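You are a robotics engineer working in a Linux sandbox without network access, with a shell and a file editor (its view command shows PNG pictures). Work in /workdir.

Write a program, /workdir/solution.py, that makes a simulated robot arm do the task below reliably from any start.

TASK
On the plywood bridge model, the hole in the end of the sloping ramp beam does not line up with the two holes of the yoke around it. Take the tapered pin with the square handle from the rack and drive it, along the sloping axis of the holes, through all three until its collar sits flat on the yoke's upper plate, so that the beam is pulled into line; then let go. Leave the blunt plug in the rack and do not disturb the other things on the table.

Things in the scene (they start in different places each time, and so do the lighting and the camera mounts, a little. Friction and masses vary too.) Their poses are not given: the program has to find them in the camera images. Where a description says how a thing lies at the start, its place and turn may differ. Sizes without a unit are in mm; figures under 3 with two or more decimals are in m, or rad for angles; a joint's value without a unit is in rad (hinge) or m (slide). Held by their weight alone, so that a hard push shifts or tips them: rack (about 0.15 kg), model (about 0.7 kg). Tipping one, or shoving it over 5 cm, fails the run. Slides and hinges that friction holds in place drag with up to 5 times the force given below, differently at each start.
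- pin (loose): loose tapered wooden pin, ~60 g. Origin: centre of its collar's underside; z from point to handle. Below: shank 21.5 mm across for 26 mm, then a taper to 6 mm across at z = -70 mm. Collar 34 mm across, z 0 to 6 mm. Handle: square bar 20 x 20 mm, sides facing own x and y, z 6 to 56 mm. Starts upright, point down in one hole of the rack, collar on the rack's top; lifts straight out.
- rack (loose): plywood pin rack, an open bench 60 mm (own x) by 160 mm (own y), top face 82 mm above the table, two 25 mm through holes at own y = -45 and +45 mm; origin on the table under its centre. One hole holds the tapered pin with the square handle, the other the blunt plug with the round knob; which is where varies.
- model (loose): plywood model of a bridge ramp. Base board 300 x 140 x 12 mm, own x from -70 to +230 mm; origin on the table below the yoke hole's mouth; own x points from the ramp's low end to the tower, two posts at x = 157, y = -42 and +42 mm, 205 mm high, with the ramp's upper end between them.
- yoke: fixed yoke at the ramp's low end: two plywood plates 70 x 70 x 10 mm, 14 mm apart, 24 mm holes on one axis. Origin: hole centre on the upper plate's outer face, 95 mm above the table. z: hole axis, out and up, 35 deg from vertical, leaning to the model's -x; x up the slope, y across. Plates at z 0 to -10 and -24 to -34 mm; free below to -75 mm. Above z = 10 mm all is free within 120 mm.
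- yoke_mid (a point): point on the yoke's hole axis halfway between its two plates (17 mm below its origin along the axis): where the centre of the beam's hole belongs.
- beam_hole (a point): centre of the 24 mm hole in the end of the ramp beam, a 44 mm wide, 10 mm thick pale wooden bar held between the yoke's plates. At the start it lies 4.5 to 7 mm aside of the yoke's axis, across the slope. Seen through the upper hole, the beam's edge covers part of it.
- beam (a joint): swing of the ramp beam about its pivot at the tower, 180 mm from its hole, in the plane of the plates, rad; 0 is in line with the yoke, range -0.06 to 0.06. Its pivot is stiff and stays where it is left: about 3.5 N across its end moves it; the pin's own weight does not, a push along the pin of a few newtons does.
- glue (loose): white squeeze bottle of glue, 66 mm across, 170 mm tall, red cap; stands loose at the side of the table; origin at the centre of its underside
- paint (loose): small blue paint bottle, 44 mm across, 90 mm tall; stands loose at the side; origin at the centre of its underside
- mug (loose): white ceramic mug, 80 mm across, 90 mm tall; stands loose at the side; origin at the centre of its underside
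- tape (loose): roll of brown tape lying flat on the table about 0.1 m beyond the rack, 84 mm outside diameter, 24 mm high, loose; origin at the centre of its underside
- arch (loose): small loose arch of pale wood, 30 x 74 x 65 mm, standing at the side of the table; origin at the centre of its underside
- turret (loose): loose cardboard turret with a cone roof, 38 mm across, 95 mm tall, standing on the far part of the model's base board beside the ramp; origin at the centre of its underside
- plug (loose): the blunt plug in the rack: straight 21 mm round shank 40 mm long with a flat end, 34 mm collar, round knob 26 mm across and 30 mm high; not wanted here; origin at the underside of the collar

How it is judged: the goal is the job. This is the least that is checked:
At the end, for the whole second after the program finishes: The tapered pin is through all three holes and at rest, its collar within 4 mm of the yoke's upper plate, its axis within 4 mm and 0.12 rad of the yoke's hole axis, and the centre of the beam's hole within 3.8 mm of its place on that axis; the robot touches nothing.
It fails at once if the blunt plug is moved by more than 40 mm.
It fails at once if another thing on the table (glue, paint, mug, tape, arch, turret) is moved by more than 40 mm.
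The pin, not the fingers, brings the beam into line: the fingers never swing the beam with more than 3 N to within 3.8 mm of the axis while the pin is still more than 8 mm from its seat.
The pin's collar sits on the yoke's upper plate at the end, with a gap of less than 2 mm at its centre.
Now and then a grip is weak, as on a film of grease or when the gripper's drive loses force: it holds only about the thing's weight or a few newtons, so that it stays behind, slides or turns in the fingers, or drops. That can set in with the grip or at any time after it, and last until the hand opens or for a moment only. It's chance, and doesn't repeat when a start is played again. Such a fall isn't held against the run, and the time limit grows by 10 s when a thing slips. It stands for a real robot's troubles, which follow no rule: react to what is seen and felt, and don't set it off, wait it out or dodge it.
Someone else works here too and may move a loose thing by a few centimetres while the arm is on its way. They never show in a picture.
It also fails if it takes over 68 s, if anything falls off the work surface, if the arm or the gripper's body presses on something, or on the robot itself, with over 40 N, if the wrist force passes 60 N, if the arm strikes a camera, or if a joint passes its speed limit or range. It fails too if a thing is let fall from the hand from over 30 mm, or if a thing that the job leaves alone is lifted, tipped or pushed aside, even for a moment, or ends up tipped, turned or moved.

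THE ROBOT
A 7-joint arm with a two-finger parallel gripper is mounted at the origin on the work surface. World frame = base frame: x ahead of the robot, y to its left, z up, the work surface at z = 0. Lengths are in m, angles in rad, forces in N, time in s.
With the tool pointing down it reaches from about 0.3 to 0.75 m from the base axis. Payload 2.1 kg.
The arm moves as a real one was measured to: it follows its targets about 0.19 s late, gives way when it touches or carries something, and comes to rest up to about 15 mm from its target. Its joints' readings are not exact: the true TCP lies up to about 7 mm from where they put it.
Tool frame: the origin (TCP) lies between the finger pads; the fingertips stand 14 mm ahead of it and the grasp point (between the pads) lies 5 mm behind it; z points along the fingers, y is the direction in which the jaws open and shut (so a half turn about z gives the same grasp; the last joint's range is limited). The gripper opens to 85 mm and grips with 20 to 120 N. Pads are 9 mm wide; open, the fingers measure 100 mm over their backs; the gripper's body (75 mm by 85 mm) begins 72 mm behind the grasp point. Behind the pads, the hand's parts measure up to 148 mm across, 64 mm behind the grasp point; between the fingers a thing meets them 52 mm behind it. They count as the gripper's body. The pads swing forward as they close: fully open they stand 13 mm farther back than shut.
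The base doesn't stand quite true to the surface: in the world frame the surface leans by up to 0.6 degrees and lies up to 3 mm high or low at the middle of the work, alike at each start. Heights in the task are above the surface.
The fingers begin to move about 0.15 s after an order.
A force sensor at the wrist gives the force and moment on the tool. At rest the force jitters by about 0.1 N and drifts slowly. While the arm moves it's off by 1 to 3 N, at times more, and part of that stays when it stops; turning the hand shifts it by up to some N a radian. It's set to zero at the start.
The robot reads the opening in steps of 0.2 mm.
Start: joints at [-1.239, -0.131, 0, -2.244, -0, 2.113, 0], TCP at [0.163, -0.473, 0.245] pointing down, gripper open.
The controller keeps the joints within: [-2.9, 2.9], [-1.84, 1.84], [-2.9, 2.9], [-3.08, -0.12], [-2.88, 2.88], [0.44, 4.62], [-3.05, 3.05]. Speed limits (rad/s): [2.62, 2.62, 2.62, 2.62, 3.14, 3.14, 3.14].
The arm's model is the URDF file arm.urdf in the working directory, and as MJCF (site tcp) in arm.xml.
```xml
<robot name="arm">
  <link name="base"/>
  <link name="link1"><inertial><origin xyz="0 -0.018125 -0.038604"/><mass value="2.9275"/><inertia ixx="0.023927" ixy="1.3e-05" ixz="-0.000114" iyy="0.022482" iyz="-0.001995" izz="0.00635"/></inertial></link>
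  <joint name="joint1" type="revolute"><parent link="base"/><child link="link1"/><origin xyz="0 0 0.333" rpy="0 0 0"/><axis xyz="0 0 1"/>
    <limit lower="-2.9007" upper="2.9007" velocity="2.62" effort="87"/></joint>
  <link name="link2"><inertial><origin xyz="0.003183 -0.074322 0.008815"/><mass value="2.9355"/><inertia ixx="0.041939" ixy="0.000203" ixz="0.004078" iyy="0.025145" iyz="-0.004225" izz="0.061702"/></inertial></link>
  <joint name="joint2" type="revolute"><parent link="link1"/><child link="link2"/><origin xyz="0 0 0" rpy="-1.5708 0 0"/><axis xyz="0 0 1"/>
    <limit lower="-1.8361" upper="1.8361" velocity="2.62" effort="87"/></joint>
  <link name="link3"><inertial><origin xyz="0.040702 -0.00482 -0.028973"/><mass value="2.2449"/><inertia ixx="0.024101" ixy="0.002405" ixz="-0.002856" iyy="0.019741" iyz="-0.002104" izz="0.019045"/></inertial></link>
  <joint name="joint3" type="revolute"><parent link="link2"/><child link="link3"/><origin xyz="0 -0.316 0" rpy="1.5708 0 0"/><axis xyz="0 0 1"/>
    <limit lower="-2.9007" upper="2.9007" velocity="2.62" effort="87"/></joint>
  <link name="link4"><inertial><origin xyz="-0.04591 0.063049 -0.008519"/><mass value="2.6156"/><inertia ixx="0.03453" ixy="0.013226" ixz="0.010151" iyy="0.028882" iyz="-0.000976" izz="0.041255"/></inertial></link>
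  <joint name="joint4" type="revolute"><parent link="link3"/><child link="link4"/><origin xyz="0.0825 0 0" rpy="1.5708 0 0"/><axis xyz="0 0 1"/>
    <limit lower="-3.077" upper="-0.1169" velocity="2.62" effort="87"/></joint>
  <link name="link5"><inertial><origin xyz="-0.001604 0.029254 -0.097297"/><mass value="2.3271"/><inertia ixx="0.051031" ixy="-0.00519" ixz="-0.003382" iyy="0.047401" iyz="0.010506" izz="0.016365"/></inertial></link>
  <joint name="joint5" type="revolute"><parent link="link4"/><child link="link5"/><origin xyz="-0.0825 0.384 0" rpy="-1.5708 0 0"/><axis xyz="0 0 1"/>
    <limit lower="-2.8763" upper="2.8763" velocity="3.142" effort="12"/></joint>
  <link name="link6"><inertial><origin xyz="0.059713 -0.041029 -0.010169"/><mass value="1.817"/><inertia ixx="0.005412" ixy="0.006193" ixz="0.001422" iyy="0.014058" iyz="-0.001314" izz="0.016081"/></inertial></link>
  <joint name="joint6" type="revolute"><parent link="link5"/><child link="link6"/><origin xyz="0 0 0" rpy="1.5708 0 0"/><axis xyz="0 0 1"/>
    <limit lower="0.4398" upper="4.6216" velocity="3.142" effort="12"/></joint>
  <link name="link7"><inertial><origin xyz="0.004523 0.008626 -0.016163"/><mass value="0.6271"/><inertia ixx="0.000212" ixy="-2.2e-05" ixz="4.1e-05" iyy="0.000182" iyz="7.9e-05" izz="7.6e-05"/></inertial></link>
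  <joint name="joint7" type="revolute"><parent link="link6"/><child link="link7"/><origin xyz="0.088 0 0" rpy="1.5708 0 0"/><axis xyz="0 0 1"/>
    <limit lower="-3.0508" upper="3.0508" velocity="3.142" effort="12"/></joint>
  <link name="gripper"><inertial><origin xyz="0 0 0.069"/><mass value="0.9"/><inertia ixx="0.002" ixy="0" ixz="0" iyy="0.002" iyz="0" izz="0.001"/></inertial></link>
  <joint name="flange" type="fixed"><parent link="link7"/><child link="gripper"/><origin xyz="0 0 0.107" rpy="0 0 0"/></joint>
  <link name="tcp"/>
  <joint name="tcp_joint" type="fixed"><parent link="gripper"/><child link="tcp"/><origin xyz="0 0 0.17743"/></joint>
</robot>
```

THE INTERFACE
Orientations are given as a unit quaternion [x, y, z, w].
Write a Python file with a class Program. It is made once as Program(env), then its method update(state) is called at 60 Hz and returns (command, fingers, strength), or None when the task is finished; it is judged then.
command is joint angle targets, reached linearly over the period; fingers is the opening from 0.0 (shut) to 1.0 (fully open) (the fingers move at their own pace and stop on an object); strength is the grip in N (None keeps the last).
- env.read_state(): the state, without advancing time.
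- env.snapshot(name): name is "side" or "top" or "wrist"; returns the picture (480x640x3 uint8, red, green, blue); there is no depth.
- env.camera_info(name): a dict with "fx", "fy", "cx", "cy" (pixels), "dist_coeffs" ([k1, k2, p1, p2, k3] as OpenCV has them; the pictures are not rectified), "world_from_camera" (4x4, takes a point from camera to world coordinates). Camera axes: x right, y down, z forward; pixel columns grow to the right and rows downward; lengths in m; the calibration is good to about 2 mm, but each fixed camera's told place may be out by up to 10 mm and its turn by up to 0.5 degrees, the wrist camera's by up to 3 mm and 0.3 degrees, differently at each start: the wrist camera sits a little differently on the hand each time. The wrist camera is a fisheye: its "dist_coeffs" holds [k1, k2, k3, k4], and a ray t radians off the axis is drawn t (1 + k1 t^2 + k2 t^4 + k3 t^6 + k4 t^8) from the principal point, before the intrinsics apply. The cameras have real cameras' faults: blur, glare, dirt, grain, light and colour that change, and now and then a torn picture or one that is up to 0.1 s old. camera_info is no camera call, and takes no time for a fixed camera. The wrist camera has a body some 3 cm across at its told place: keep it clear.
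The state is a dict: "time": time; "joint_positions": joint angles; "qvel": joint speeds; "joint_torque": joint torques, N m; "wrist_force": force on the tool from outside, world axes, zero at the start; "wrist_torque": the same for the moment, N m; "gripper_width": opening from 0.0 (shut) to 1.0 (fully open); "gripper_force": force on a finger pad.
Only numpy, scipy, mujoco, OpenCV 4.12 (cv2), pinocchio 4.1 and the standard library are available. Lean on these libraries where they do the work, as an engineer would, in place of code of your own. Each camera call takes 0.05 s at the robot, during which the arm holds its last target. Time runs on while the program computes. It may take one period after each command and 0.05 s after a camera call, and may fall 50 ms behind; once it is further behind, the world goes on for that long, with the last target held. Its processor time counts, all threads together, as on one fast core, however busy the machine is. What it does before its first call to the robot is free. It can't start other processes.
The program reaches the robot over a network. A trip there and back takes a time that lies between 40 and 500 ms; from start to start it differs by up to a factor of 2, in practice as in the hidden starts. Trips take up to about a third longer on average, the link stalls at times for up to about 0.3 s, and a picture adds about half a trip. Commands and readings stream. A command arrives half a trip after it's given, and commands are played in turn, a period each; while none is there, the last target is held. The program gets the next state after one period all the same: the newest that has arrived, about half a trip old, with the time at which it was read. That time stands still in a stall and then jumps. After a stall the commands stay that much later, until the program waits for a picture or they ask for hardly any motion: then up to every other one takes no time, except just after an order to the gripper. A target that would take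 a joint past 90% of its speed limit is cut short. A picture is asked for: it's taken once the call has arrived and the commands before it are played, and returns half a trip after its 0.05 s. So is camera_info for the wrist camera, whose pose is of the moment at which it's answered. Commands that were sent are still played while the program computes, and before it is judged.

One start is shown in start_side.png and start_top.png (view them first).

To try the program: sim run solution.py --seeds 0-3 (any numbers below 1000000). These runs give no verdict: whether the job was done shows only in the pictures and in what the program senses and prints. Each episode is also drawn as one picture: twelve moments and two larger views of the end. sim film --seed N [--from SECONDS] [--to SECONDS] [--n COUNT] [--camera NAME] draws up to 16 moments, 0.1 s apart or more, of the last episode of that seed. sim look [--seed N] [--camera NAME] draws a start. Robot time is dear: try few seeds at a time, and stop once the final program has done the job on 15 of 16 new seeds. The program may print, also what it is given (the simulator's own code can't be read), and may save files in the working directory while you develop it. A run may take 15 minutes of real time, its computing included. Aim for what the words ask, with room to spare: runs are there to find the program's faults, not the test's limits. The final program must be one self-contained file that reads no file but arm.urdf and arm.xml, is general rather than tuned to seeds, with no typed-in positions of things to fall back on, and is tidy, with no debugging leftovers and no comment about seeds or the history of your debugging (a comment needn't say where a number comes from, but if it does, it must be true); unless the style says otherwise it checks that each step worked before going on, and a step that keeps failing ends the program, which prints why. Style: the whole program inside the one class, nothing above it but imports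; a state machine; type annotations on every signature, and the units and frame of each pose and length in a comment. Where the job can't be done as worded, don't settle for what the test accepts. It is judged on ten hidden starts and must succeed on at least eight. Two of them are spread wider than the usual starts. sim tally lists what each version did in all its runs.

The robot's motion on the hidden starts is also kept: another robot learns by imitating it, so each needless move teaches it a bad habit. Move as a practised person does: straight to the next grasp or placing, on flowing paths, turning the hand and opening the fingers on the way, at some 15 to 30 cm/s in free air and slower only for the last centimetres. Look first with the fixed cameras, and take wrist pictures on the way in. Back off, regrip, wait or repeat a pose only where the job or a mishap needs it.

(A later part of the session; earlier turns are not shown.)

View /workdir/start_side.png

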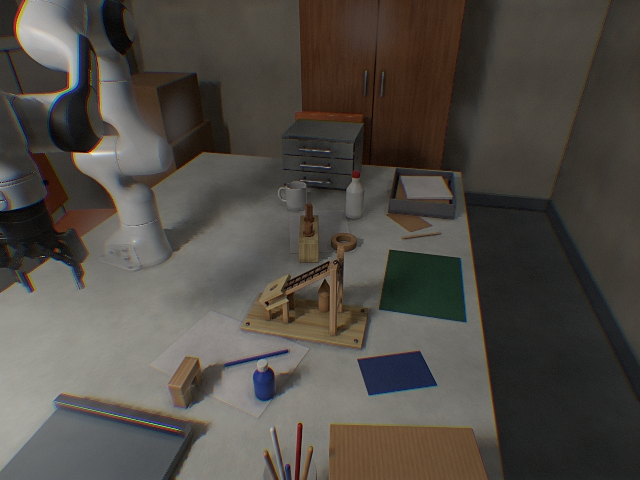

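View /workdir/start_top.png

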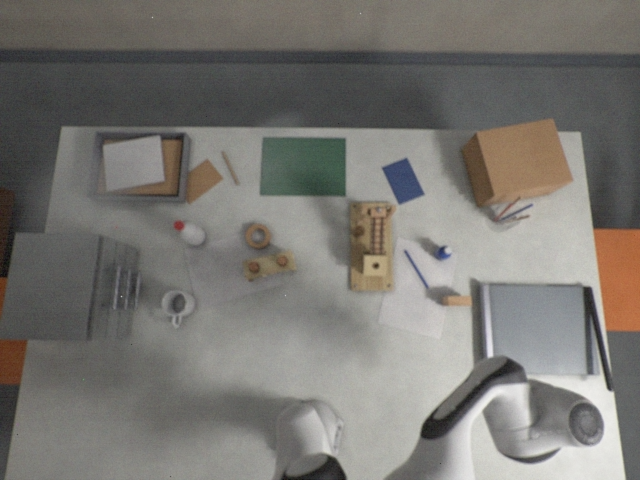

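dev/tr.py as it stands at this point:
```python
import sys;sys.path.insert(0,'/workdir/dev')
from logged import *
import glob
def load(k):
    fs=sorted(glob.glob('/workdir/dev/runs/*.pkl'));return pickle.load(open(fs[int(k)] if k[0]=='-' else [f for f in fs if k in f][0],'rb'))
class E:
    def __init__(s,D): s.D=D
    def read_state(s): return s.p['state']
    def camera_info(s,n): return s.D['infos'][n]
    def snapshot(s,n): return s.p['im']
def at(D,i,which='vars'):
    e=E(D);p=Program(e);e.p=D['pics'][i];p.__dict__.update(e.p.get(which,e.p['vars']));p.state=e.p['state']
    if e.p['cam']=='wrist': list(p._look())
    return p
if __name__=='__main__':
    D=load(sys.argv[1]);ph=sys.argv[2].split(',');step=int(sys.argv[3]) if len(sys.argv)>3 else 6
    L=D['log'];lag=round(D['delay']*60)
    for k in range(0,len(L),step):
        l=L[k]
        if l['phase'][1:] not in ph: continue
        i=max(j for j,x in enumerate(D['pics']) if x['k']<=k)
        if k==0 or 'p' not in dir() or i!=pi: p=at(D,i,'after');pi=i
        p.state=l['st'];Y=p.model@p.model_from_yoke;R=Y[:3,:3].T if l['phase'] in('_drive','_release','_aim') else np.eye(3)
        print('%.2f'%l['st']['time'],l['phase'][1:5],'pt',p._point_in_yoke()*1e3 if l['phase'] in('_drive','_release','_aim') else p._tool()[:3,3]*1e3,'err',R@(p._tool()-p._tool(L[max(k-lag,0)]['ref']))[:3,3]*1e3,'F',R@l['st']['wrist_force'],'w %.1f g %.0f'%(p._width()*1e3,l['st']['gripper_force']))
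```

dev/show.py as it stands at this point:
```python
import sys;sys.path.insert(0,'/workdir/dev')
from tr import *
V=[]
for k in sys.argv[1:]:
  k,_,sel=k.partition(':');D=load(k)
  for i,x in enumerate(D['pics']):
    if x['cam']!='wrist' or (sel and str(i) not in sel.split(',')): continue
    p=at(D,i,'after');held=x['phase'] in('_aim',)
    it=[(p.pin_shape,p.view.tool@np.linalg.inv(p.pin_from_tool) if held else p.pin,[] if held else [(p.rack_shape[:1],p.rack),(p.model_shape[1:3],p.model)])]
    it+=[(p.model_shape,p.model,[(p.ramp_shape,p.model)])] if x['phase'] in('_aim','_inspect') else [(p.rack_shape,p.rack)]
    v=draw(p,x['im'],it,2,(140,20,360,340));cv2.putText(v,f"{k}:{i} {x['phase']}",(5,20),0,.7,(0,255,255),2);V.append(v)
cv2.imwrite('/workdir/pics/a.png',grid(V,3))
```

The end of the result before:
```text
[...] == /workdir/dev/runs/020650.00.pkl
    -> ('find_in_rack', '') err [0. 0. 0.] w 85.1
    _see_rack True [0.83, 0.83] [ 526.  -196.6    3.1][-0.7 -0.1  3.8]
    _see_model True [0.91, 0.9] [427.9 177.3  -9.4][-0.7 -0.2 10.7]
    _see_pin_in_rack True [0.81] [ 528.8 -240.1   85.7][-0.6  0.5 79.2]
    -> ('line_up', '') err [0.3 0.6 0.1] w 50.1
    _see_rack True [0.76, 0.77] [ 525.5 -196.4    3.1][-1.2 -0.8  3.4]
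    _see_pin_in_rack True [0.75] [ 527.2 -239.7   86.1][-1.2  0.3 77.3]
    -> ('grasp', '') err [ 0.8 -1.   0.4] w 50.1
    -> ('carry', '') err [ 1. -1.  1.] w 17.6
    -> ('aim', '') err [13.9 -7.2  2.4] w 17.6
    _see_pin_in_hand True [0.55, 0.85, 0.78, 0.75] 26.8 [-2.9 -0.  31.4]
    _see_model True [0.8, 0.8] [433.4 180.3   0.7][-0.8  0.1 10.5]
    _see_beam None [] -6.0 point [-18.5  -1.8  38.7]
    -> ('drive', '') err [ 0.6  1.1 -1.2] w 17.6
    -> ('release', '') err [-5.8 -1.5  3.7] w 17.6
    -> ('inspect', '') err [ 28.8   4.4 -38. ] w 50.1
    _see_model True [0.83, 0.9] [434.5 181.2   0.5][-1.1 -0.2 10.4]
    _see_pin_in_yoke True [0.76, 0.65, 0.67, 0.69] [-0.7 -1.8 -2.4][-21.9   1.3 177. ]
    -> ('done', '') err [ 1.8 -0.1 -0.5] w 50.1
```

```bash
cd /workdir; python dev/tr.py 020631 drive 5 | head -40 | cut -c1-120; for k in 020650 020627.82 020627.35; do echo $k; python dev/tr.py $k drive,release 6 | cut -c1-120 | tail -38|head -32; done; python dev/show.py 020631:3,4,5 020650:2,3,4 020627.35:2,3,4
```

View /workdir/pics/a.png

```text
13.14 driv pt [ 8.5  8.6 38.5] err [-0.3 -1.8 -1.2] F [-0.2 -0.6 -0.6] w 17.6 g 78
13.22 driv pt [ 8.5  8.6 38.5] err [-0.2 -1.7 -1.2] F [-0.4 -0.5 -0.6] w 17.6 g 78
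13.32 driv pt [ 8.5  8.6 38.5] err [-0.2 -1.7 -1.2] F [-0.5 -0.5 -0.6] w 17.6 g 78
13.40 driv pt [ 8.6  8.1 38.2] err [ 0.1 -1.7 -0.8] F [-0.4 -0.2 -0.2] w 17.6 g 78
13.47 driv pt [ 8.2  6.8 36.9] err [ 1.  -1.2  1.2] F [-0.  -0.6  0.2] w 17.6 g 78
13.56 driv pt [ 6.6  3.9 32.4] err [ 1.4 -1.   2.6] F [ 0.1 -0.6  1.2] w 17.6 g 78
13.64 driv pt [ 3.5  0.5 25.6] err [ 1.2 -0.4  3.8] F [-0.8 -0.1 -0. ] w 17.6 g 78
13.72 driv pt [-0.3 -2.6 18. ] err [ 0.2 -0.5  3.3] F [-0.7 -1.1 -1.2] w 17.6 g 78
13.81 driv pt [-5.3 -5.3  9.2] err [-2.2 -1.2 -0.6] F [-0.6 -1.3 -1.2] w 17.6 g 78
13.89 driv pt [-8.6 -6.4  2.6] err [-4.1 -2.1 -3.7] F [-0.7 -0.9 -0.7] w 17.6 g 78
13.97 driv pt [-8.8 -5.7 -1.7] err [-3.9 -2.1 -4.5] F [ 0.5 -1.1  6.3] w 17.6 g 79
14.06 driv pt [-5.6 -5.6 -3.7] err [-0.7 -2.2 -1.3] F [-0.2 -1.2  5.2] w 17.6 g 79
14.14 driv pt [-2.7 -5.3 -5.9] err [ 2.1 -2.   2.3] F [-0.1 -0.9  8. ] w 17.6 g 79
14.23 driv pt [ 0.7 -4.8 -8.5] err [ 5.5 -1.7  4.6] F [ 1.7 -0.8  8.7] w 17.6 g 79
14.31 driv pt [  3.6  -4.5 -10.8] err [ 8.4 -1.5  5.6] F [ 2.  -0.9 10.2] w 17.6 g 79
14.39 driv pt [  6.5  -4.3 -13.1] err [11.4 -1.4  5.8] F [ 2.7 -1.4 11.7] w 17.6 g 80
14.47 driv pt [  9.1  -4.2 -15.2] err [14.  -1.5  6.1] F [ 3.1 -1.3 13.4] w 17.6 g 80
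14.56 driv pt [ 11.5  -4.1 -17.2] err [16.5 -1.7  6.2] F [ 4.1 -1.4 15.5] w 17.6 g 80
14.62 driv pt [ 13.2  -4.  -18.4] err [ 8.2 -0.2 -6.4] F [ 3.9 -0.8 13.4] w 17.6 g 80
14.72 driv pt [ 13.8  -4.2 -18.5] err [ 8.8 -0.4 -6.6] F [ 0.5 -0.6  6.7] w 17.6 g 79
14.80 driv pt [ 13.4  -4.2 -18.1] err [ 8.4 -0.3 -6.2] F [-0.3 -1.1 -0.6] w 17.6 g 78
14.88 driv pt [ 11.   -4.4 -16.8] err [ 6.1 -0.4 -5.2] F [-0.2 -0.7 -1.1] w 17.6 g 78
14.97 driv pt [  8.9  -4.7 -12.6] err [ 3.5 -0.8 -3.8] F [ 0.1 -0.5 -1.4] w 17.6 g 78
15.06 driv pt [ 9.1 -4.9 -5. ] err [ 2.5 -1.2 -3.3] F [-0.8  0.2 -1.3] w 17.6 g 78
15.14 driv pt [ 9.7 -4.7  4.8] err [ 2.4 -1.2 -3.2] F [-0.4 -0.3 -1. ] w 17.6 g 78
15.22 driv pt [ 9.5 -4.3 15. ] err [ 2.6 -1.2 -3.1] F [-1.  -1.1  0. ] w 17.6 g 78
15.26 driv pt [ 9.2 -4.2 18.9] err [ 4.  -1.4 -8.7] F [-1.2 -0.8 -0.2] w 17.6 g 78
15.39 driv pt [ 5.9 -4.  33.6] err [ 2.7 -1.2 -2.7] F [-0.7 -0.7 -1. ] w 17.6 g 78
16.07 driv pt [-25.6  -5.3  62.7] err [-0.9 -0.4 -0.3] F [-0.5 -0.7 -0.5] w 17.6 g 78
16.13 driv pt [-25.6  -5.3  62.7] err [-0.7 -0.4 -0.6] F [-0.4 -0.7 -0.8] w 17.6 g 78
16.22 driv pt [-25.6  -5.3  62.7] err [-0.7 -0.4 -0.6] F [-0.3 -0.8 -0.8] w 17.6 g 78
16.31 driv pt [-25.2  -5.9  62.5] err [-0.6 -0.8 -0.5] F [-0.4 -0.9 -0.6] w 17.6 g 78
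16.39 driv pt [-23.2  -6.8  61.4] err [-1.  -1.5  0.8] F [-0.7 -0.8 -0.4] w 17.6 g 78
16.48 driv pt [-19.1  -7.4  58.6] err [-1.3 -1.9  2.8] F [-0.4 -0.8 -0.3] w 17.6 g 78
16.57 driv pt [-12.8  -7.4  52.5] err [-0.5 -2.   4. ] F [-0.9 -0.2 -1. ] w 17.6 g 78
16.64 driv pt [-7.4 -6.9 45.1] err [-0.  -1.8  5.2] F [-0.3 -0.6  0.8] w 17.6 g 78
16.73 driv pt [-4.  -6.  34.8] err [ 0.7 -1.3  3.1] F [ 0.2 -0.7 -0.5] w 17.6 g 78
16.81 driv pt [-3.8 -5.3 23.6] err [-0.  -1.  -0.1] F [-0.7 -1.1  0.9] w 17.6 g 78
16.89 driv pt [-6. -5. 13.] err [-1.9 -1.1 -4.2] F [-0.  -0.6 -1.1] w 17.6 g 78
16.98 driv pt [-9.1 -5.3  4.1] err [-4.3 -1.4 -7. ] F [ 0.7 -0.6 -0.8] w 17.6 g 78
020650
11.02 driv pt [ 0.4 -3.9 12.8] err [-0.1 -0.7  7.7] F [-0.   1.2 -1.3] w 17.6 g 78
11.24 driv pt [-2.4 -4.1 -3.7] err [-2.1 -0.8 -5.4] F [-0.7  1.  -1.1] w 17.6 g 78
11.34 driv pt [-2.9 -4.  -7.2] err [-2.5 -0.7 -3.7] F [-0.4  0.3 -1.2] w 17.6 g 78
11.44 driv pt [-2.8 -3.8 -8.6] err [-2.2 -0.5 -3.3] F [-0.6  0.9 -0.9] w 17.6 g 78
11.54 driv pt [-1.5 -3.6 -9.7] err [-1.2 -0.3 -4.3] F [-0.   0.6 -0.6] w 17.6 g 78
11.64 driv pt [ -0.8  -3.6 -12.1] err [-0.7 -0.3  6.8] F [-0.4  0.6 -0.8] w 17.6 g 78
11.75 driv pt [ -1.6  -3.9 -15.7] err [-1.4 -0.8  8.7] F [-0.3  1.2 -0.2] w 17.6 g 78
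11.85 driv pt [ -1.9  -3.4 -20.2] err [-1.9 -0.7  6.4] F [-0.6  1.5 -0. ] w 17.6 g 78
11.94 driv pt [ -2.1  -2.6 -25.1] err [-2.  -0.2  3.4] F [-0.7  1.4 -0.9] w 17.6 g 78
12.05 driv pt [ -2.5  -1.8 -31.1] err [-2.4  0.3 -0.1] F [-0.7  1.2 -1.1] w 17.6 g 78
12.14 driv pt [ -3.1  -1.3 -35.7] err [-2.8  0.4 -1.9] F [-1.2  2.1  0. ] w 17.6 g 78
12.24 driv pt [ -3.5  -0.8 -40.1] err [-3.2  0.6 -2.6] F [-1.   1.3  2. ] w 17.6 g 78
12.34 driv pt [ -3.3  -0.9 -42.9] err [-2.9  0.  -0.9] F [-0.1  1.5  3.8] w 17.6 g 79
12.43 driv pt [ -3.5  -1.  -44.8] err [-2.9 -0.5  1.8] F [1.3 1.1 3.6] w 17.6 g 78
12.54 driv pt [ -4.5  -0.8 -47.7] err [-3.8 -0.5  3.5] F [4.  1.4 3.6] w 17.6 g 78
12.62 driv pt [ -4.7  -0.7 -50.4] err [-4.1 -0.5  4.5] F [5.1 1.1 4. ] w 17.6 g 78
12.74 driv pt [ -4.4  -0.7 -54.8] err [-3.8 -0.5  2.9] F [4.9 1.  2.4] w 17.6 g 79
12.82 driv pt [ -4.2  -0.7 -58.5] err [-3.7 -0.6  1.6] F [5.3 1.  3. ] w 17.6 g 79
12.93 driv pt [ -4.   -0.7 -63.4] err [-3.6 -0.6 -0.7] F [5.9 1.2 2.2] w 17.6 g 79
13.03 driv pt [ -3.9  -0.7 -67.5] err [-3.5 -0.5 -2.5] F [5.7 1.  2.2] w 17.6 g 79
13.14 driv pt [ -3.2  -0.6 -68.2] err [-2.8 -0.5 -1.1] F [ 4.8  0.  14.7] w 17.6 g 80
13.24 driv pt [ -3.3  -0.6 -68.2] err [-2.8 -0.4  1.3] F [ 5. -0. 15.] w 17.6 g 80
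13.34 rele pt [ -3.3  -0.7 -68.2] err [-2.8 -0.5  4.2] F [ 5.1  0.2 16. ] w 17.6 g 80
13.44 rele pt [ -3.3  -0.7 -68.2] err [-2.8 -0.5  6.1] F [ 5.4  0.1 16.9] w 17.6 g 80
13.54 rele pt [ -3.3  -0.7 -68.2] err [-2.8 -0.5  6.4] F [ 5.4 -0.1 18. ] w 17.6 g 80
13.63 rele pt [ -3.3  -0.7 -68.2] err [ 0.  -0.  -0.1] F [ 5.4 -0.1 19.8] w 17.6 g 80
13.74 rele pt [ -3.3  -0.7 -68.3] err [-0.  -0.  -0.1] F [ 5.7 -0.1 19.2] w 17.6 g 80
13.85 rele pt [ -2.9  -0.6 -68.3] err [ 0.3  0.1 -0.1] F [ 3.3  0.6 13.1] w 17.6 g 80
13.94 rele pt [ -2.5  -0.5 -68.2] err [0.6 0.1 0. ] F [0.2 1.3 4. ] w 17.6 g 79
14.04 rele pt [ -2.5  -0.5 -68.1] err [0.7 0.1 0.1] F [ 0.  2. -1.] w 19.0 g 28
14.13 rele pt [ -2.4  -0.5 -68.1] err [0.7 0.1 0.1] F [-0.2  0.9  0.2] w 32.2 g 0
14.25 rele pt [ -2.4  -0.5 -68.1] err [0.7 0.1 0.1] F [-0.2  1.1 -0.2] w 49.2 g 0
020627.82
11.23 driv pt [-5.3 -3.6 -5.6] err [-4.5 -0.2 -4.8] F [-1.  -0.3 -0.1] w 18.1 g 78
11.33 driv pt [-3.6 -4.1 -9.8] err [-3.1 -0.6 -2. ] F [-0.2 -0.6 -0.3] w 18.1 g 78
11.37 driv pt [ -3.   -4.2 -11.2] err [-2.6 -0.7  3. ] F [-1.  -0.1 -0.5] w 18.1 g 78
11.37 driv pt [ -3.   -4.2 -11.2] err [-2.6 -0.7  8.1] F [-1.  -0.1 -0.5] w 18.1 g 78
11.63 driv pt [ -1.9  -3.6 -24. ] err [-1.6 -0.3 -0.2] F [-0.5  0.3  0. ] w 18.1 g 78
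11.72 driv pt [ -2.3  -3.  -26.6] err [-1.8 -0.1 -1.1] F [-0.2  0.3  0.2] w 18.1 g 78
11.83 driv pt [ -2.   -2.7 -28.4] err [-1.4  0.1 -2.4] F [-0.6  0.6 -0.1] w 18.1 g 78
11.93 driv pt [ -1.6  -2.4 -29.8] err [-1.1 -0.7  4.4] F [-0.2  0.5  0. ] w 18.1 g 78
12.03 driv pt [ -1.7  -1.9 -32.5] err [-1.3 -0.7  6.6] F [-0.8  0.6  0.1] w 18.1 g 78
12.12 driv pt [ -2.3  -1.2 -35.3] err [-1.8 -0.3  5.3] F [0.2 0.8 0.6] w 18.1 g 78
12.22 driv pt [ -2.2  -0.5 -38.9] err [-1.8  0.4  2.5] F [0.8 1.1 0.9] w 18.1 g 78
12.33 driv pt [ -2.3   0.1 -42.5] err [-1.9  0.5  1.6] F [2.6 1.1 6.3] w 18.1 g 79
12.43 driv pt [ -2.5   0.5 -44.8] err [-2.   0.7  2.3] F [3.  0.8 5.6] w 18.1 g 78
12.54 driv pt [ -3.    0.8 -47.5] err [-2.4  0.8  3.2] F [4.6 0.5 5.3] w 18.1 g 79
12.64 driv pt [ -3.2   1.1 -50.3] err [-2.6  0.9  3.6] F [5.9 1.1 5.3] w 18.1 g 79
12.73 driv pt [ -3.2   1.1 -53.2] err [-2.6  0.9  3.2] F [5.9 0.7 5.6] w 18.1 g 79
12.82 driv pt [ -3.1   1.2 -56.3] err [-2.5  1.   2.6] F [6.1 0.9 4.6] w 18.1 g 79
12.93 driv pt [ -3.2   1.3 -60.6] err [-2.6  1.1  1. ] F [6.2 0.9 4.9] w 18.1 g 79
13.03 driv pt [ -3.2   1.4 -64.6] err [-2.6  1.2 -0.7] F [7.  0.9 4.6] w 18.1 g 79
13.12 driv pt [ -3.3   1.5 -68.1] err [-2.6  1.3 -2.1] F [7.3 0.7 4.8] w 18.1 g 79
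13.24 driv pt [ -2.6   1.5 -70.3] err [-2.   1.3 -2.1] F [ 5.7  0.5 19.6] w 18.1 g 80
13.33 driv pt [ -2.6   1.5 -70.3] err [-2.   1.3  0.4] F [ 5.4  0.6 19.4] w 18.1 g 80
13.43 rele pt [ -2.6   1.5 -70.3] err [-2.   1.3  3.3] F [ 5.5  0.3 19.2] w 18.1 g 80
13.54 rele pt [ -2.6   1.5 -70.3] err [-2.   1.3  4.8] F [ 5.6  0.5 20.4] w 18.1 g 80
13.62 rele pt [ -2.7   1.5 -70.3] err [-2.1  1.3  5.2] F [ 5.9  0.8 21.4] w 18.1 g 80
13.73 rele pt [ -2.7   1.5 -70.3] err [-0.1  0.  -0. ] F [ 6.   0.6 23. ] w 18.1 g 80
13.82 rele pt [ -2.7   1.5 -70.3] err [-0.1  0.  -0. ] F [ 6.2  0.9 23.9] w 18.1 g 80
13.93 rele pt [ -2.5   1.5 -70.3] err [ 0.1 -0.  -0. ] F [ 4.8  1.  23.3] w 18.1 g 81
14.03 rele pt [ -2.2   1.4 -70.2] err [ 0.4 -0.   0.1] F [1.9 0.2 8.5] w 18.1 g 79
14.13 rele pt [ -1.9   1.4 -70.1] err [ 0.6 -0.1  0.2] F [ 0.7 -0.4  1.3] w 18.1 g 78
14.23 rele pt [ -1.9   1.4 -70.1] err [ 0.6 -0.1  0.2] F [-0.4 -0.5  0.1] w 27.8 g 0
14.32 rele pt [ -1.9   1.4 -70.1] err [ 0.6 -0.1  0.2] F [-0.3 -0.5  0.3] w 41.5 g 0
020627.35
10.22 driv pt [-8.6 -4.7 31.5] err [-1.7  0.5  1.1] F [-0.6  0.9  0.2] w 17.6 g 79
10.33 driv pt [-3.1 -3.7 27.8] err [-2.  -0.4  4. ] F [-1.1  0.1  0.3] w 17.6 g 79
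10.43 driv pt [ 2.9 -3.2 19.5] err [ 1.  -0.7  4.4] F [0.4 1.1 0.4] w 17.6 g 79
10.53 driv pt [ 3.3 -5.7  9.6] err [ 3.2 -1.9 -0.1] F [-0.2  0.3 -1.1] w 17.6 g 79
10.63 driv pt [ 1.  -8.  -1.5] err [ 1.8 -3.5 -7.7] F [-0.7 -0.3 -1. ] w 17.6 g 79
10.72 driv pt [-0.2 -7.3 -8. ] err [-0.1 -3.1 -8.6] F [-1.   0.3 -0.8] w 17.6 g 79
10.82 driv pt [ -1.   -6.6 -12.2] err [-1.  -2.4 -4.8] F [-0.5  0.4 -0.8] w 17.6 g 79
10.93 driv pt [ -0.6  -5.5 -16.6] err [-0.7 -1.5 -1.8] F [-0.2  1.  -0.4] w 17.6 g 79
11.03 driv pt [ -0.   -4.5 -20.5] err [-0.2 -0.7  0. ] F [-0.   1.1  0.3] w 17.6 g 79
11.13 driv pt [ -0.2  -3.6 -24.6] err [-0.3 -0.4  1. ] F [-0.5  1.1  0.5] w 17.6 g 79
11.23 driv pt [ -0.8  -2.8 -29.3] err [-0.8 -0.2  0.7] F [-0.7  0.9  0.4] w 17.6 g 79
11.32 driv pt [ -1.5  -2.3 -33.7] err [-1.4 -0.1  0.1] F [-1.5  1.  -0.2] w 17.6 g 79
11.42 driv pt [ -2.5  -2.  -37.8] err [-2.2 -0.2 -0.6] F [-0.9  1.  -0.1] w 17.6 g 79
11.53 driv pt [ -5.   -2.3 -42.3] err [-4.3 -0.8 -1.3] F [-0.3  1.3 -0.7] w 17.6 g 79
11.62 driv pt [ -6.5  -1.9 -45.4] err [-5.5 -0.8 -0.2] F [ 2.5 -0.2  4.3] w 17.6 g 80
11.73 driv pt [ -6.4  -1.8 -47. ] err [-5.3 -1.   2.4] F [2.2 0.4 3.8] w 17.6 g 80
11.83 driv pt [ -6.4  -1.7 -49.4] err [-5.2 -1.1  4. ] F [ 1.9 -0.1  3.9] w 17.6 g 80
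11.93 driv pt [ -6.5  -1.6 -52.8] err [-5.3 -1.2  3.2] F [2.5 0.1 4.5] w 17.6 g 80
12.03 driv pt [ -6.6  -1.7 -56.4] err [-5.5 -1.2  1.5] F [2.8 0.2 4. ] w 17.6 g 80
12.12 driv pt [ -6.7  -1.7 -60.2] err [-5.7 -1.2  0.5] F [2.9 0.9 2.8] w 17.6 g 80
12.22 driv pt [ -6.9  -1.8 -65. ] err [-5.9 -1.2 -1.6] F [2.8 0.9 2.7] w 17.6 g 80
12.32 driv pt [ -6.9  -1.9 -68.8] err [-6.  -1.3 -2.8] F [3.4 1.4 3.3] w 17.6 g 80
12.43 driv pt [ -6.9  -1.9 -71.4] err [-6.  -1.3 -2.8] F [2.7 0.9 2.9] w 17.6 g 80
12.53 driv pt [ -6.9  -1.7 -72. ] err [-6.  -1.2 -0.5] F [ 2.3 -1.   7.9] w 17.6 g 80
12.63 driv pt [ -6.9  -1.7 -72. ] err [-5.9 -1.2  2.2] F [ 2.1 -0.9  8.4] w 17.6 g 80
12.72 rele pt [ -6.9  -1.7 -72. ] err [-5.9 -1.2  4. ] F [ 1.9 -0.8  9.1] w 17.6 g 80
12.83 rele pt [ -6.9  -1.6 -72. ] err [-5.9 -1.2  4.5] F [ 2.  -1.2 10.1] w 17.6 g 80
12.93 rele pt [ -6.9  -1.6 -72. ] err [ 0. -0. -0.] F [ 1.6 -1.3 10.8] w 17.6 g 80
13.02 rele pt [ -6.7  -1.5 -72. ] err [0.2 0.  0. ] F [ 0.6 -0.4  5.7] w 17.6 g 80
13.13 rele pt [ -6.6  -1.5 -71.9] err [0.3 0.1 0.1] F [ 0.1 -0.5  2.1] w 17.6 g 80
13.23 rele pt [ -6.6  -1.5 -71.9] err [0.3 0.  0.1] F [0.5 0.8 0.1] w 29.9 g 0
13.33 rele pt [ -6.6  -1.5 -71.9] err [0.3 0.  0.1] F [-0.   0.4  0.1] w 44.8 g 0
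```

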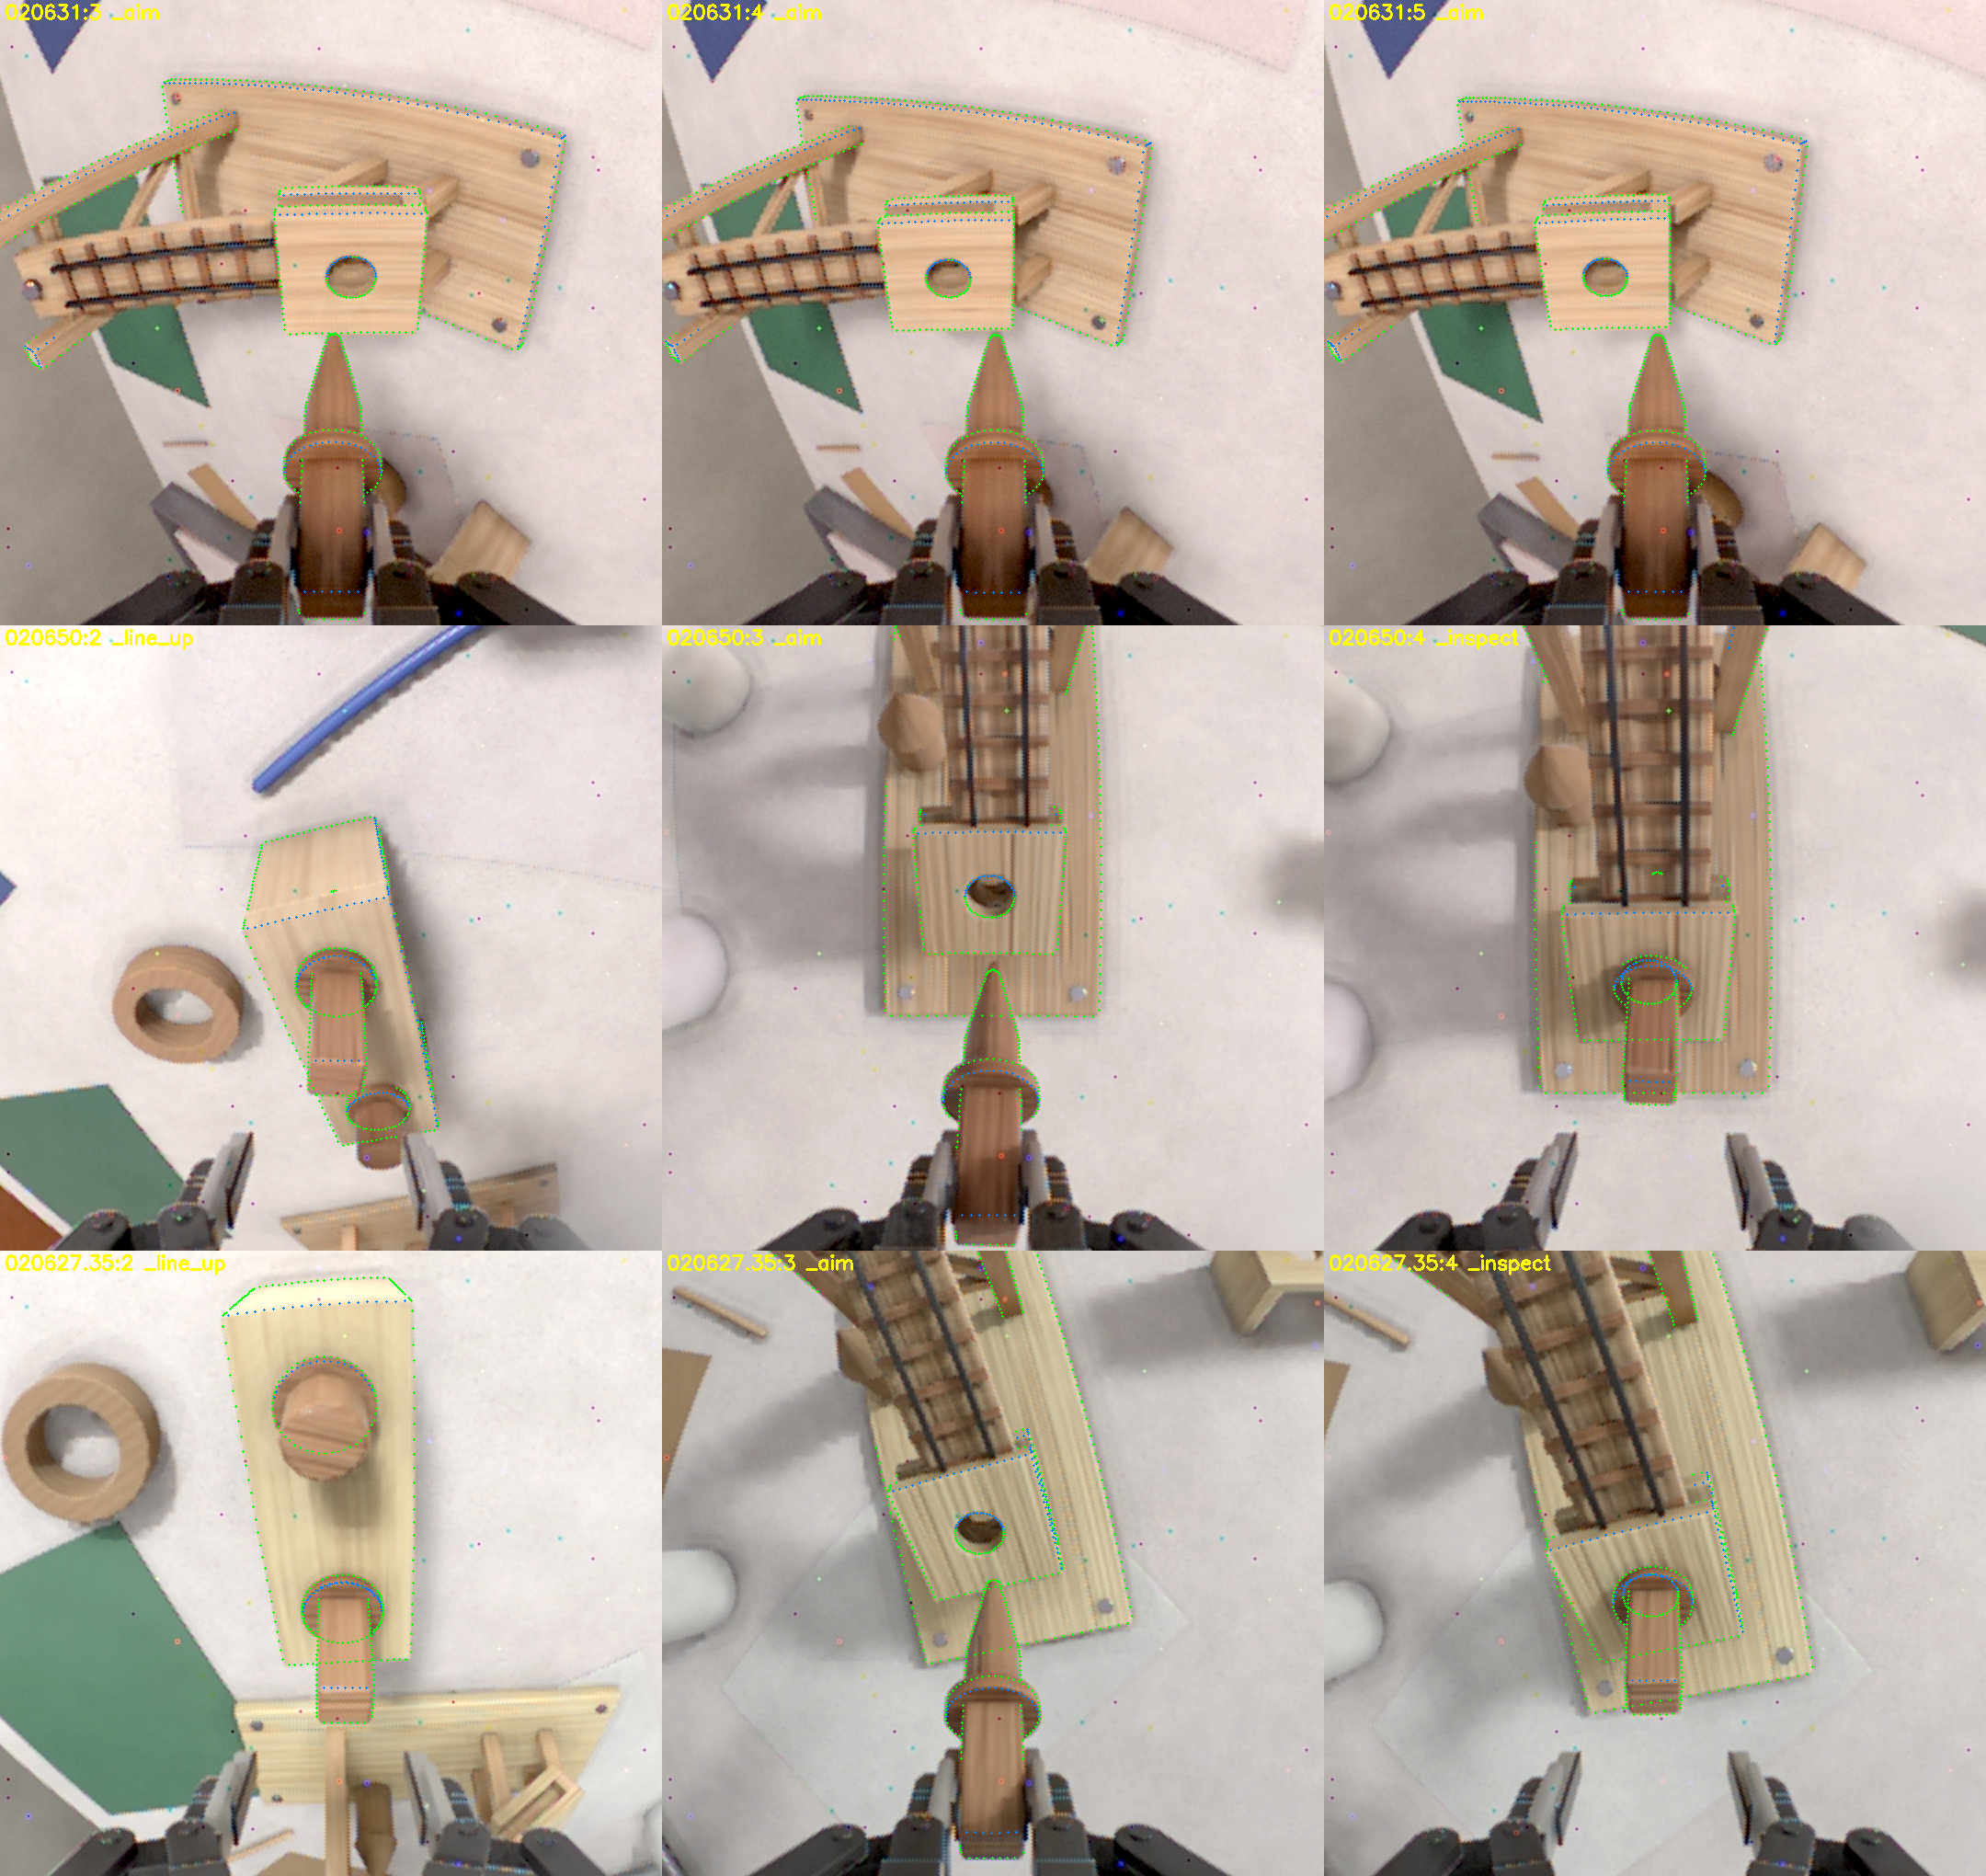

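```bash
cd /workdir; cat > dev/sysid3.py <<'E'
import sys;sys.path.insert(0,'/workdir/dev')
from tr import *
import pinocchio as pin
from scipy.signal import savgol_filter as sg
np.set_printoptions(precision=3)
rows=[];rest=[]
for r,f in enumerate(sorted(glob.glob('dev/runs/*.pkl'))):
    D=pickle.load(open(f,'rb'));p=at(D,0);L=D['log']
    t=np.array([l['st']['time'] for l in L]);_,ix=np.unique(t,return_index=True);L2=[L[i] for i in ix];t=t[ix]
    v=np.array([l['st']['qvel'] for l in L2]);tt=np.arange(t[0],t[-1],1/60);a=sg(np.array([np.interp(tt,t,x) for x in v.T]).T,9,2,deriv=1,delta=1/60,axis=0);a=np.array([np.interp(t,tt,x) for x in a.T]).T
    gf=np.array([l['st']['gripper_force'] for l in L2 if l['phase'] in('_carry','_aim','_drive')])
    print(f[-13:],'weak samples',(gf<60).sum(),gf.min().round())
    for l,vi,ai in zip(L2,v,a):
        if l['phase'] in('_find_in_rack','_line_up','_carry'):
            q=l['st']['joint_positions'];g=pin.rnea(p.arm,p.arm_data,q,0*q,0*q).copy();full=pin.rnea(p.arm,p.arm_data,q,vi,ai).copy()
            rows.append((r,vi,ai,g,l['st']['joint_torque']-full,p._jacobian(q,p.flange)[2]-0,p._jacobian(q,p.tcp)[2]*(l['phase']=='_carry')))
R=np.array([x[0] for x in rows]);v,a,g,y,Jz,Jp=[np.array([x[i] for x in rows]) for i in range(1,7)]
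for j in range(7):
    s=abs(v[:,j])>0.012;sn=np.sign(v[s,j])
    A=np.c_[sn,sn*abs(g[s,j]),v[s,j],a[s,j],Jz[s,j],Jp[s,j],np.ones(s.sum())]
    if not s.any(): continue
    x=np.linalg.lstsq(A,y[s,j],rcond=1e-3)[0];e=y[s,j]-A@x
    print(j,x,e.std().round(2),'\n    per run fric',np.round([np.mean((e*sn)[R[s]==r]) for r in np.unique(R[s])],2).tolist(),'bias',np.round([np.mean(e[R[s]==r]) for r in np.unique(R[s])],2).tolist())
E
python dev/sysid3.py; cat > dev/t7.py <<'E'
import sys;sys.path.insert(0,'/workdir/dev')
from tr import *
for f in sorted(glob.glob('dev/runs/*.pkl')):
    D=pickle.load(open(f,'rb'));i=3
    p=at(D,i);G=p.pin_from_tool;T=p.view.tool@np.linalg.inv(G);s0,c0=p._grasp_terms(G);o=''
    for tip in ([],[(3.5,-72.3)]):
        sh=p.pin_shape[:2]+[p._turned([(21.2,0),(21.2,-26),(6,-70)]+tip)]
        T2,m=p._fit(sh,T,(0.003, 0.001, 0.003, 0.004, 0.06, 0.004),(10,8,6,4,3,2,2));s,c=p._grasp_terms(np.linalg.inv(T2)@p.view.tool)
        o+=f' | dslant {np.degrees(s-s0):5.1f} {(c-c0)[::2]*1e3} tip {(np.linalg.inv(T)@T2@[0,0,-.07,1])[:3]*1e3+[0,0,70]} {m:.2f}'
    print(f[-13:-4],round(np.degrees(s0)),o)
E
python dev/t7.py
```

```text
020112.37.pkl weak samples 0 78.0
020320.99.pkl weak samples 0 78.0
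020321.71.pkl weak samples 0 78.0
020324.35.pkl weak samples 7 6.0
020346.55.pkl weak samples 0 78.0
020627.20.pkl weak samples 0 78.0
020627.35.pkl weak samples 14 4.0
020627.82.pkl weak samples 0 78.0
020631.23.pkl weak samples 0 78.0
020650.00.pkl weak samples 0 78.0
0 [0.655 0.    0.388 0.227 0.    0.    0.387] 0.18 
    per run fric [0.01, -0.02, -0.08, 0.05, 0.0, -0.05, 0.05, 0.02, -0.02, 0.02] bias [0.02, 0.01, -0.06, 0.03, -0.0, -0.07, 0.06, 0.01, 0.01, -0.02]
1 [ 0.283  0.02   0.337  0.243  1.668  0.9   -0.119] 0.13 
    per run fric [0.03, 0.01, 0.13, 0.03, -0.01, -0.03, -0.1, -0.01, -0.02, 0.03] bias [-0.02, -0.06, -0.09, -0.02, -0.02, 0.04, 0.02, -0.0, 0.1, -0.06]
2 [  1.58   -1.178 -40.232   1.217   1.213  -1.255   0.234] 0.27 
    per run fric [-0.1, 0.21, 0.18, -1.05, 0.08, -0.19, 0.03] bias [0.1, 0.21, 0.18, -1.05, -0.08, -0.19, -0.03]
3 [ 0.832  0.002  0.077  0.131 -0.058  0.883  0.737] 0.11 
    per run fric [0.01, -0.02, -0.05, -0.01, -0.01, -0.03, 0.02, -0.0, 0.05, -0.02] bias [0.04, 0.06, 0.05, 0.04, 0.05, -0.11, -0.06, 0.04, -0.06, -0.03]
4 [0.823 0.013 0.243 0.086 1.346 0.61  0.004] 0.05 
    per run fric [-0.01, -0.02, -0.01, -0.0, -0.02, 0.02, 0.02, -0.0, 0.01, 0.01] bias [-0.01, 0.01, 0.01, 0.0, 0.0, -0.03, -0.01, 0.01, 0.02, -0.02]
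5 [ 0.506  0.025  0.118  0.03  -1.203  1.956  0.08 ] 0.07 
    per run fric [-0.01, 0.01, -0.0, -0.0, -0.01, 0.03, 0.02, -0.01, -0.02, 0.02] bias [0.03, 0.06, 0.05, 0.03, 0.03, -0.07, -0.08, 0.03, -0.02, -0.07]
6 [ 0.385  0.019  0.058  0.047  0.    -0.    -0.008] 0.03 
    per run fric [0.01, -0.01, -0.02, -0.01, 0.01, 0.01, 0.02, 0.01, -0.01, 0.02] bias [0.01, -0.01, -0.01, 0.01, 0.01, -0.01, -0.01, 0.01, 0.01, -0.01]
020112.37 29  | dslant  -2.5 [1.7 0.5] tip [ 2.7  1.1 -0.5] 0.84 | dslant  -1.7 [1.2 0.8] tip [ 1.8  1.1 -0.7] 0.82
020320.99 10  | dslant   0.0 [-0.3  0.8] tip [ 0.2 -0.3 -0.8] 0.90 | dslant   0.0 [-0.3  0.8] tip [ 0.2 -0.3 -0.8] 0.90
020321.71 10  | dslant   0.1 [-0.5  2.1] tip [ 0.3 -0.1 -2.1] 0.89 | dslant   0.1 [-0.5  2.1] tip [ 0.3 -0.1 -2.1] 0.89
020324.35 30  | dslant   0.3 [-0.6  2.6] tip [ 0.1 -0.6 -2.6] 0.83 | dslant   0.3 [-0.6  2.7] tip [ 0.  -0.6 -2.7] 0.83
020346.55 30  | dslant  -1.3 [0.6 0.9] tip [ 1.6 -0.3 -0.8] 0.79 | dslant  -0.9 [0.3 1. ] tip [ 1.3 -0.2 -1. ] 0.78
020627.20 20  | dslant  -0.8 [-1.3  0.4] tip [ 2.7  0.2 -0.4] 0.78 | dslant  -0.6 [-1.5  0.6] tip [ 2.5  0.1 -0.5] 0.73
020627.35 30  | dslant   0.3 [-2.6  4.5] tip [ 2.  -0.2 -4.5] 0.88 | dslant   0.2 [-2.6  4.5] tip [ 2.1 -0.3 -4.5] 0.90
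020627.82 20  | dslant   0.6 [0.1 0.8] tip [-1.1 -1.1 -0.8] 0.63 | dslant   3.9 [-1.8  1.8] tip [-5.1 -0.4 -1.7] 0.67
020631.23 29  | dslant  -1.2 [0.2 0.5] tip [ 1.9  0.1 -0.4] 0.88 | dslant  -0.8 [-0.2  0.6] tip [ 1.6  0.1 -0.6] 0.92
020650.00 30  | dslant  -2.6 [-1.3 -0.2] tip [5.8 0.6 0.4] 0.85 | dslant  -1.4 [-2.  0.] tip [4.4 0.6 0.1] 0.85
```

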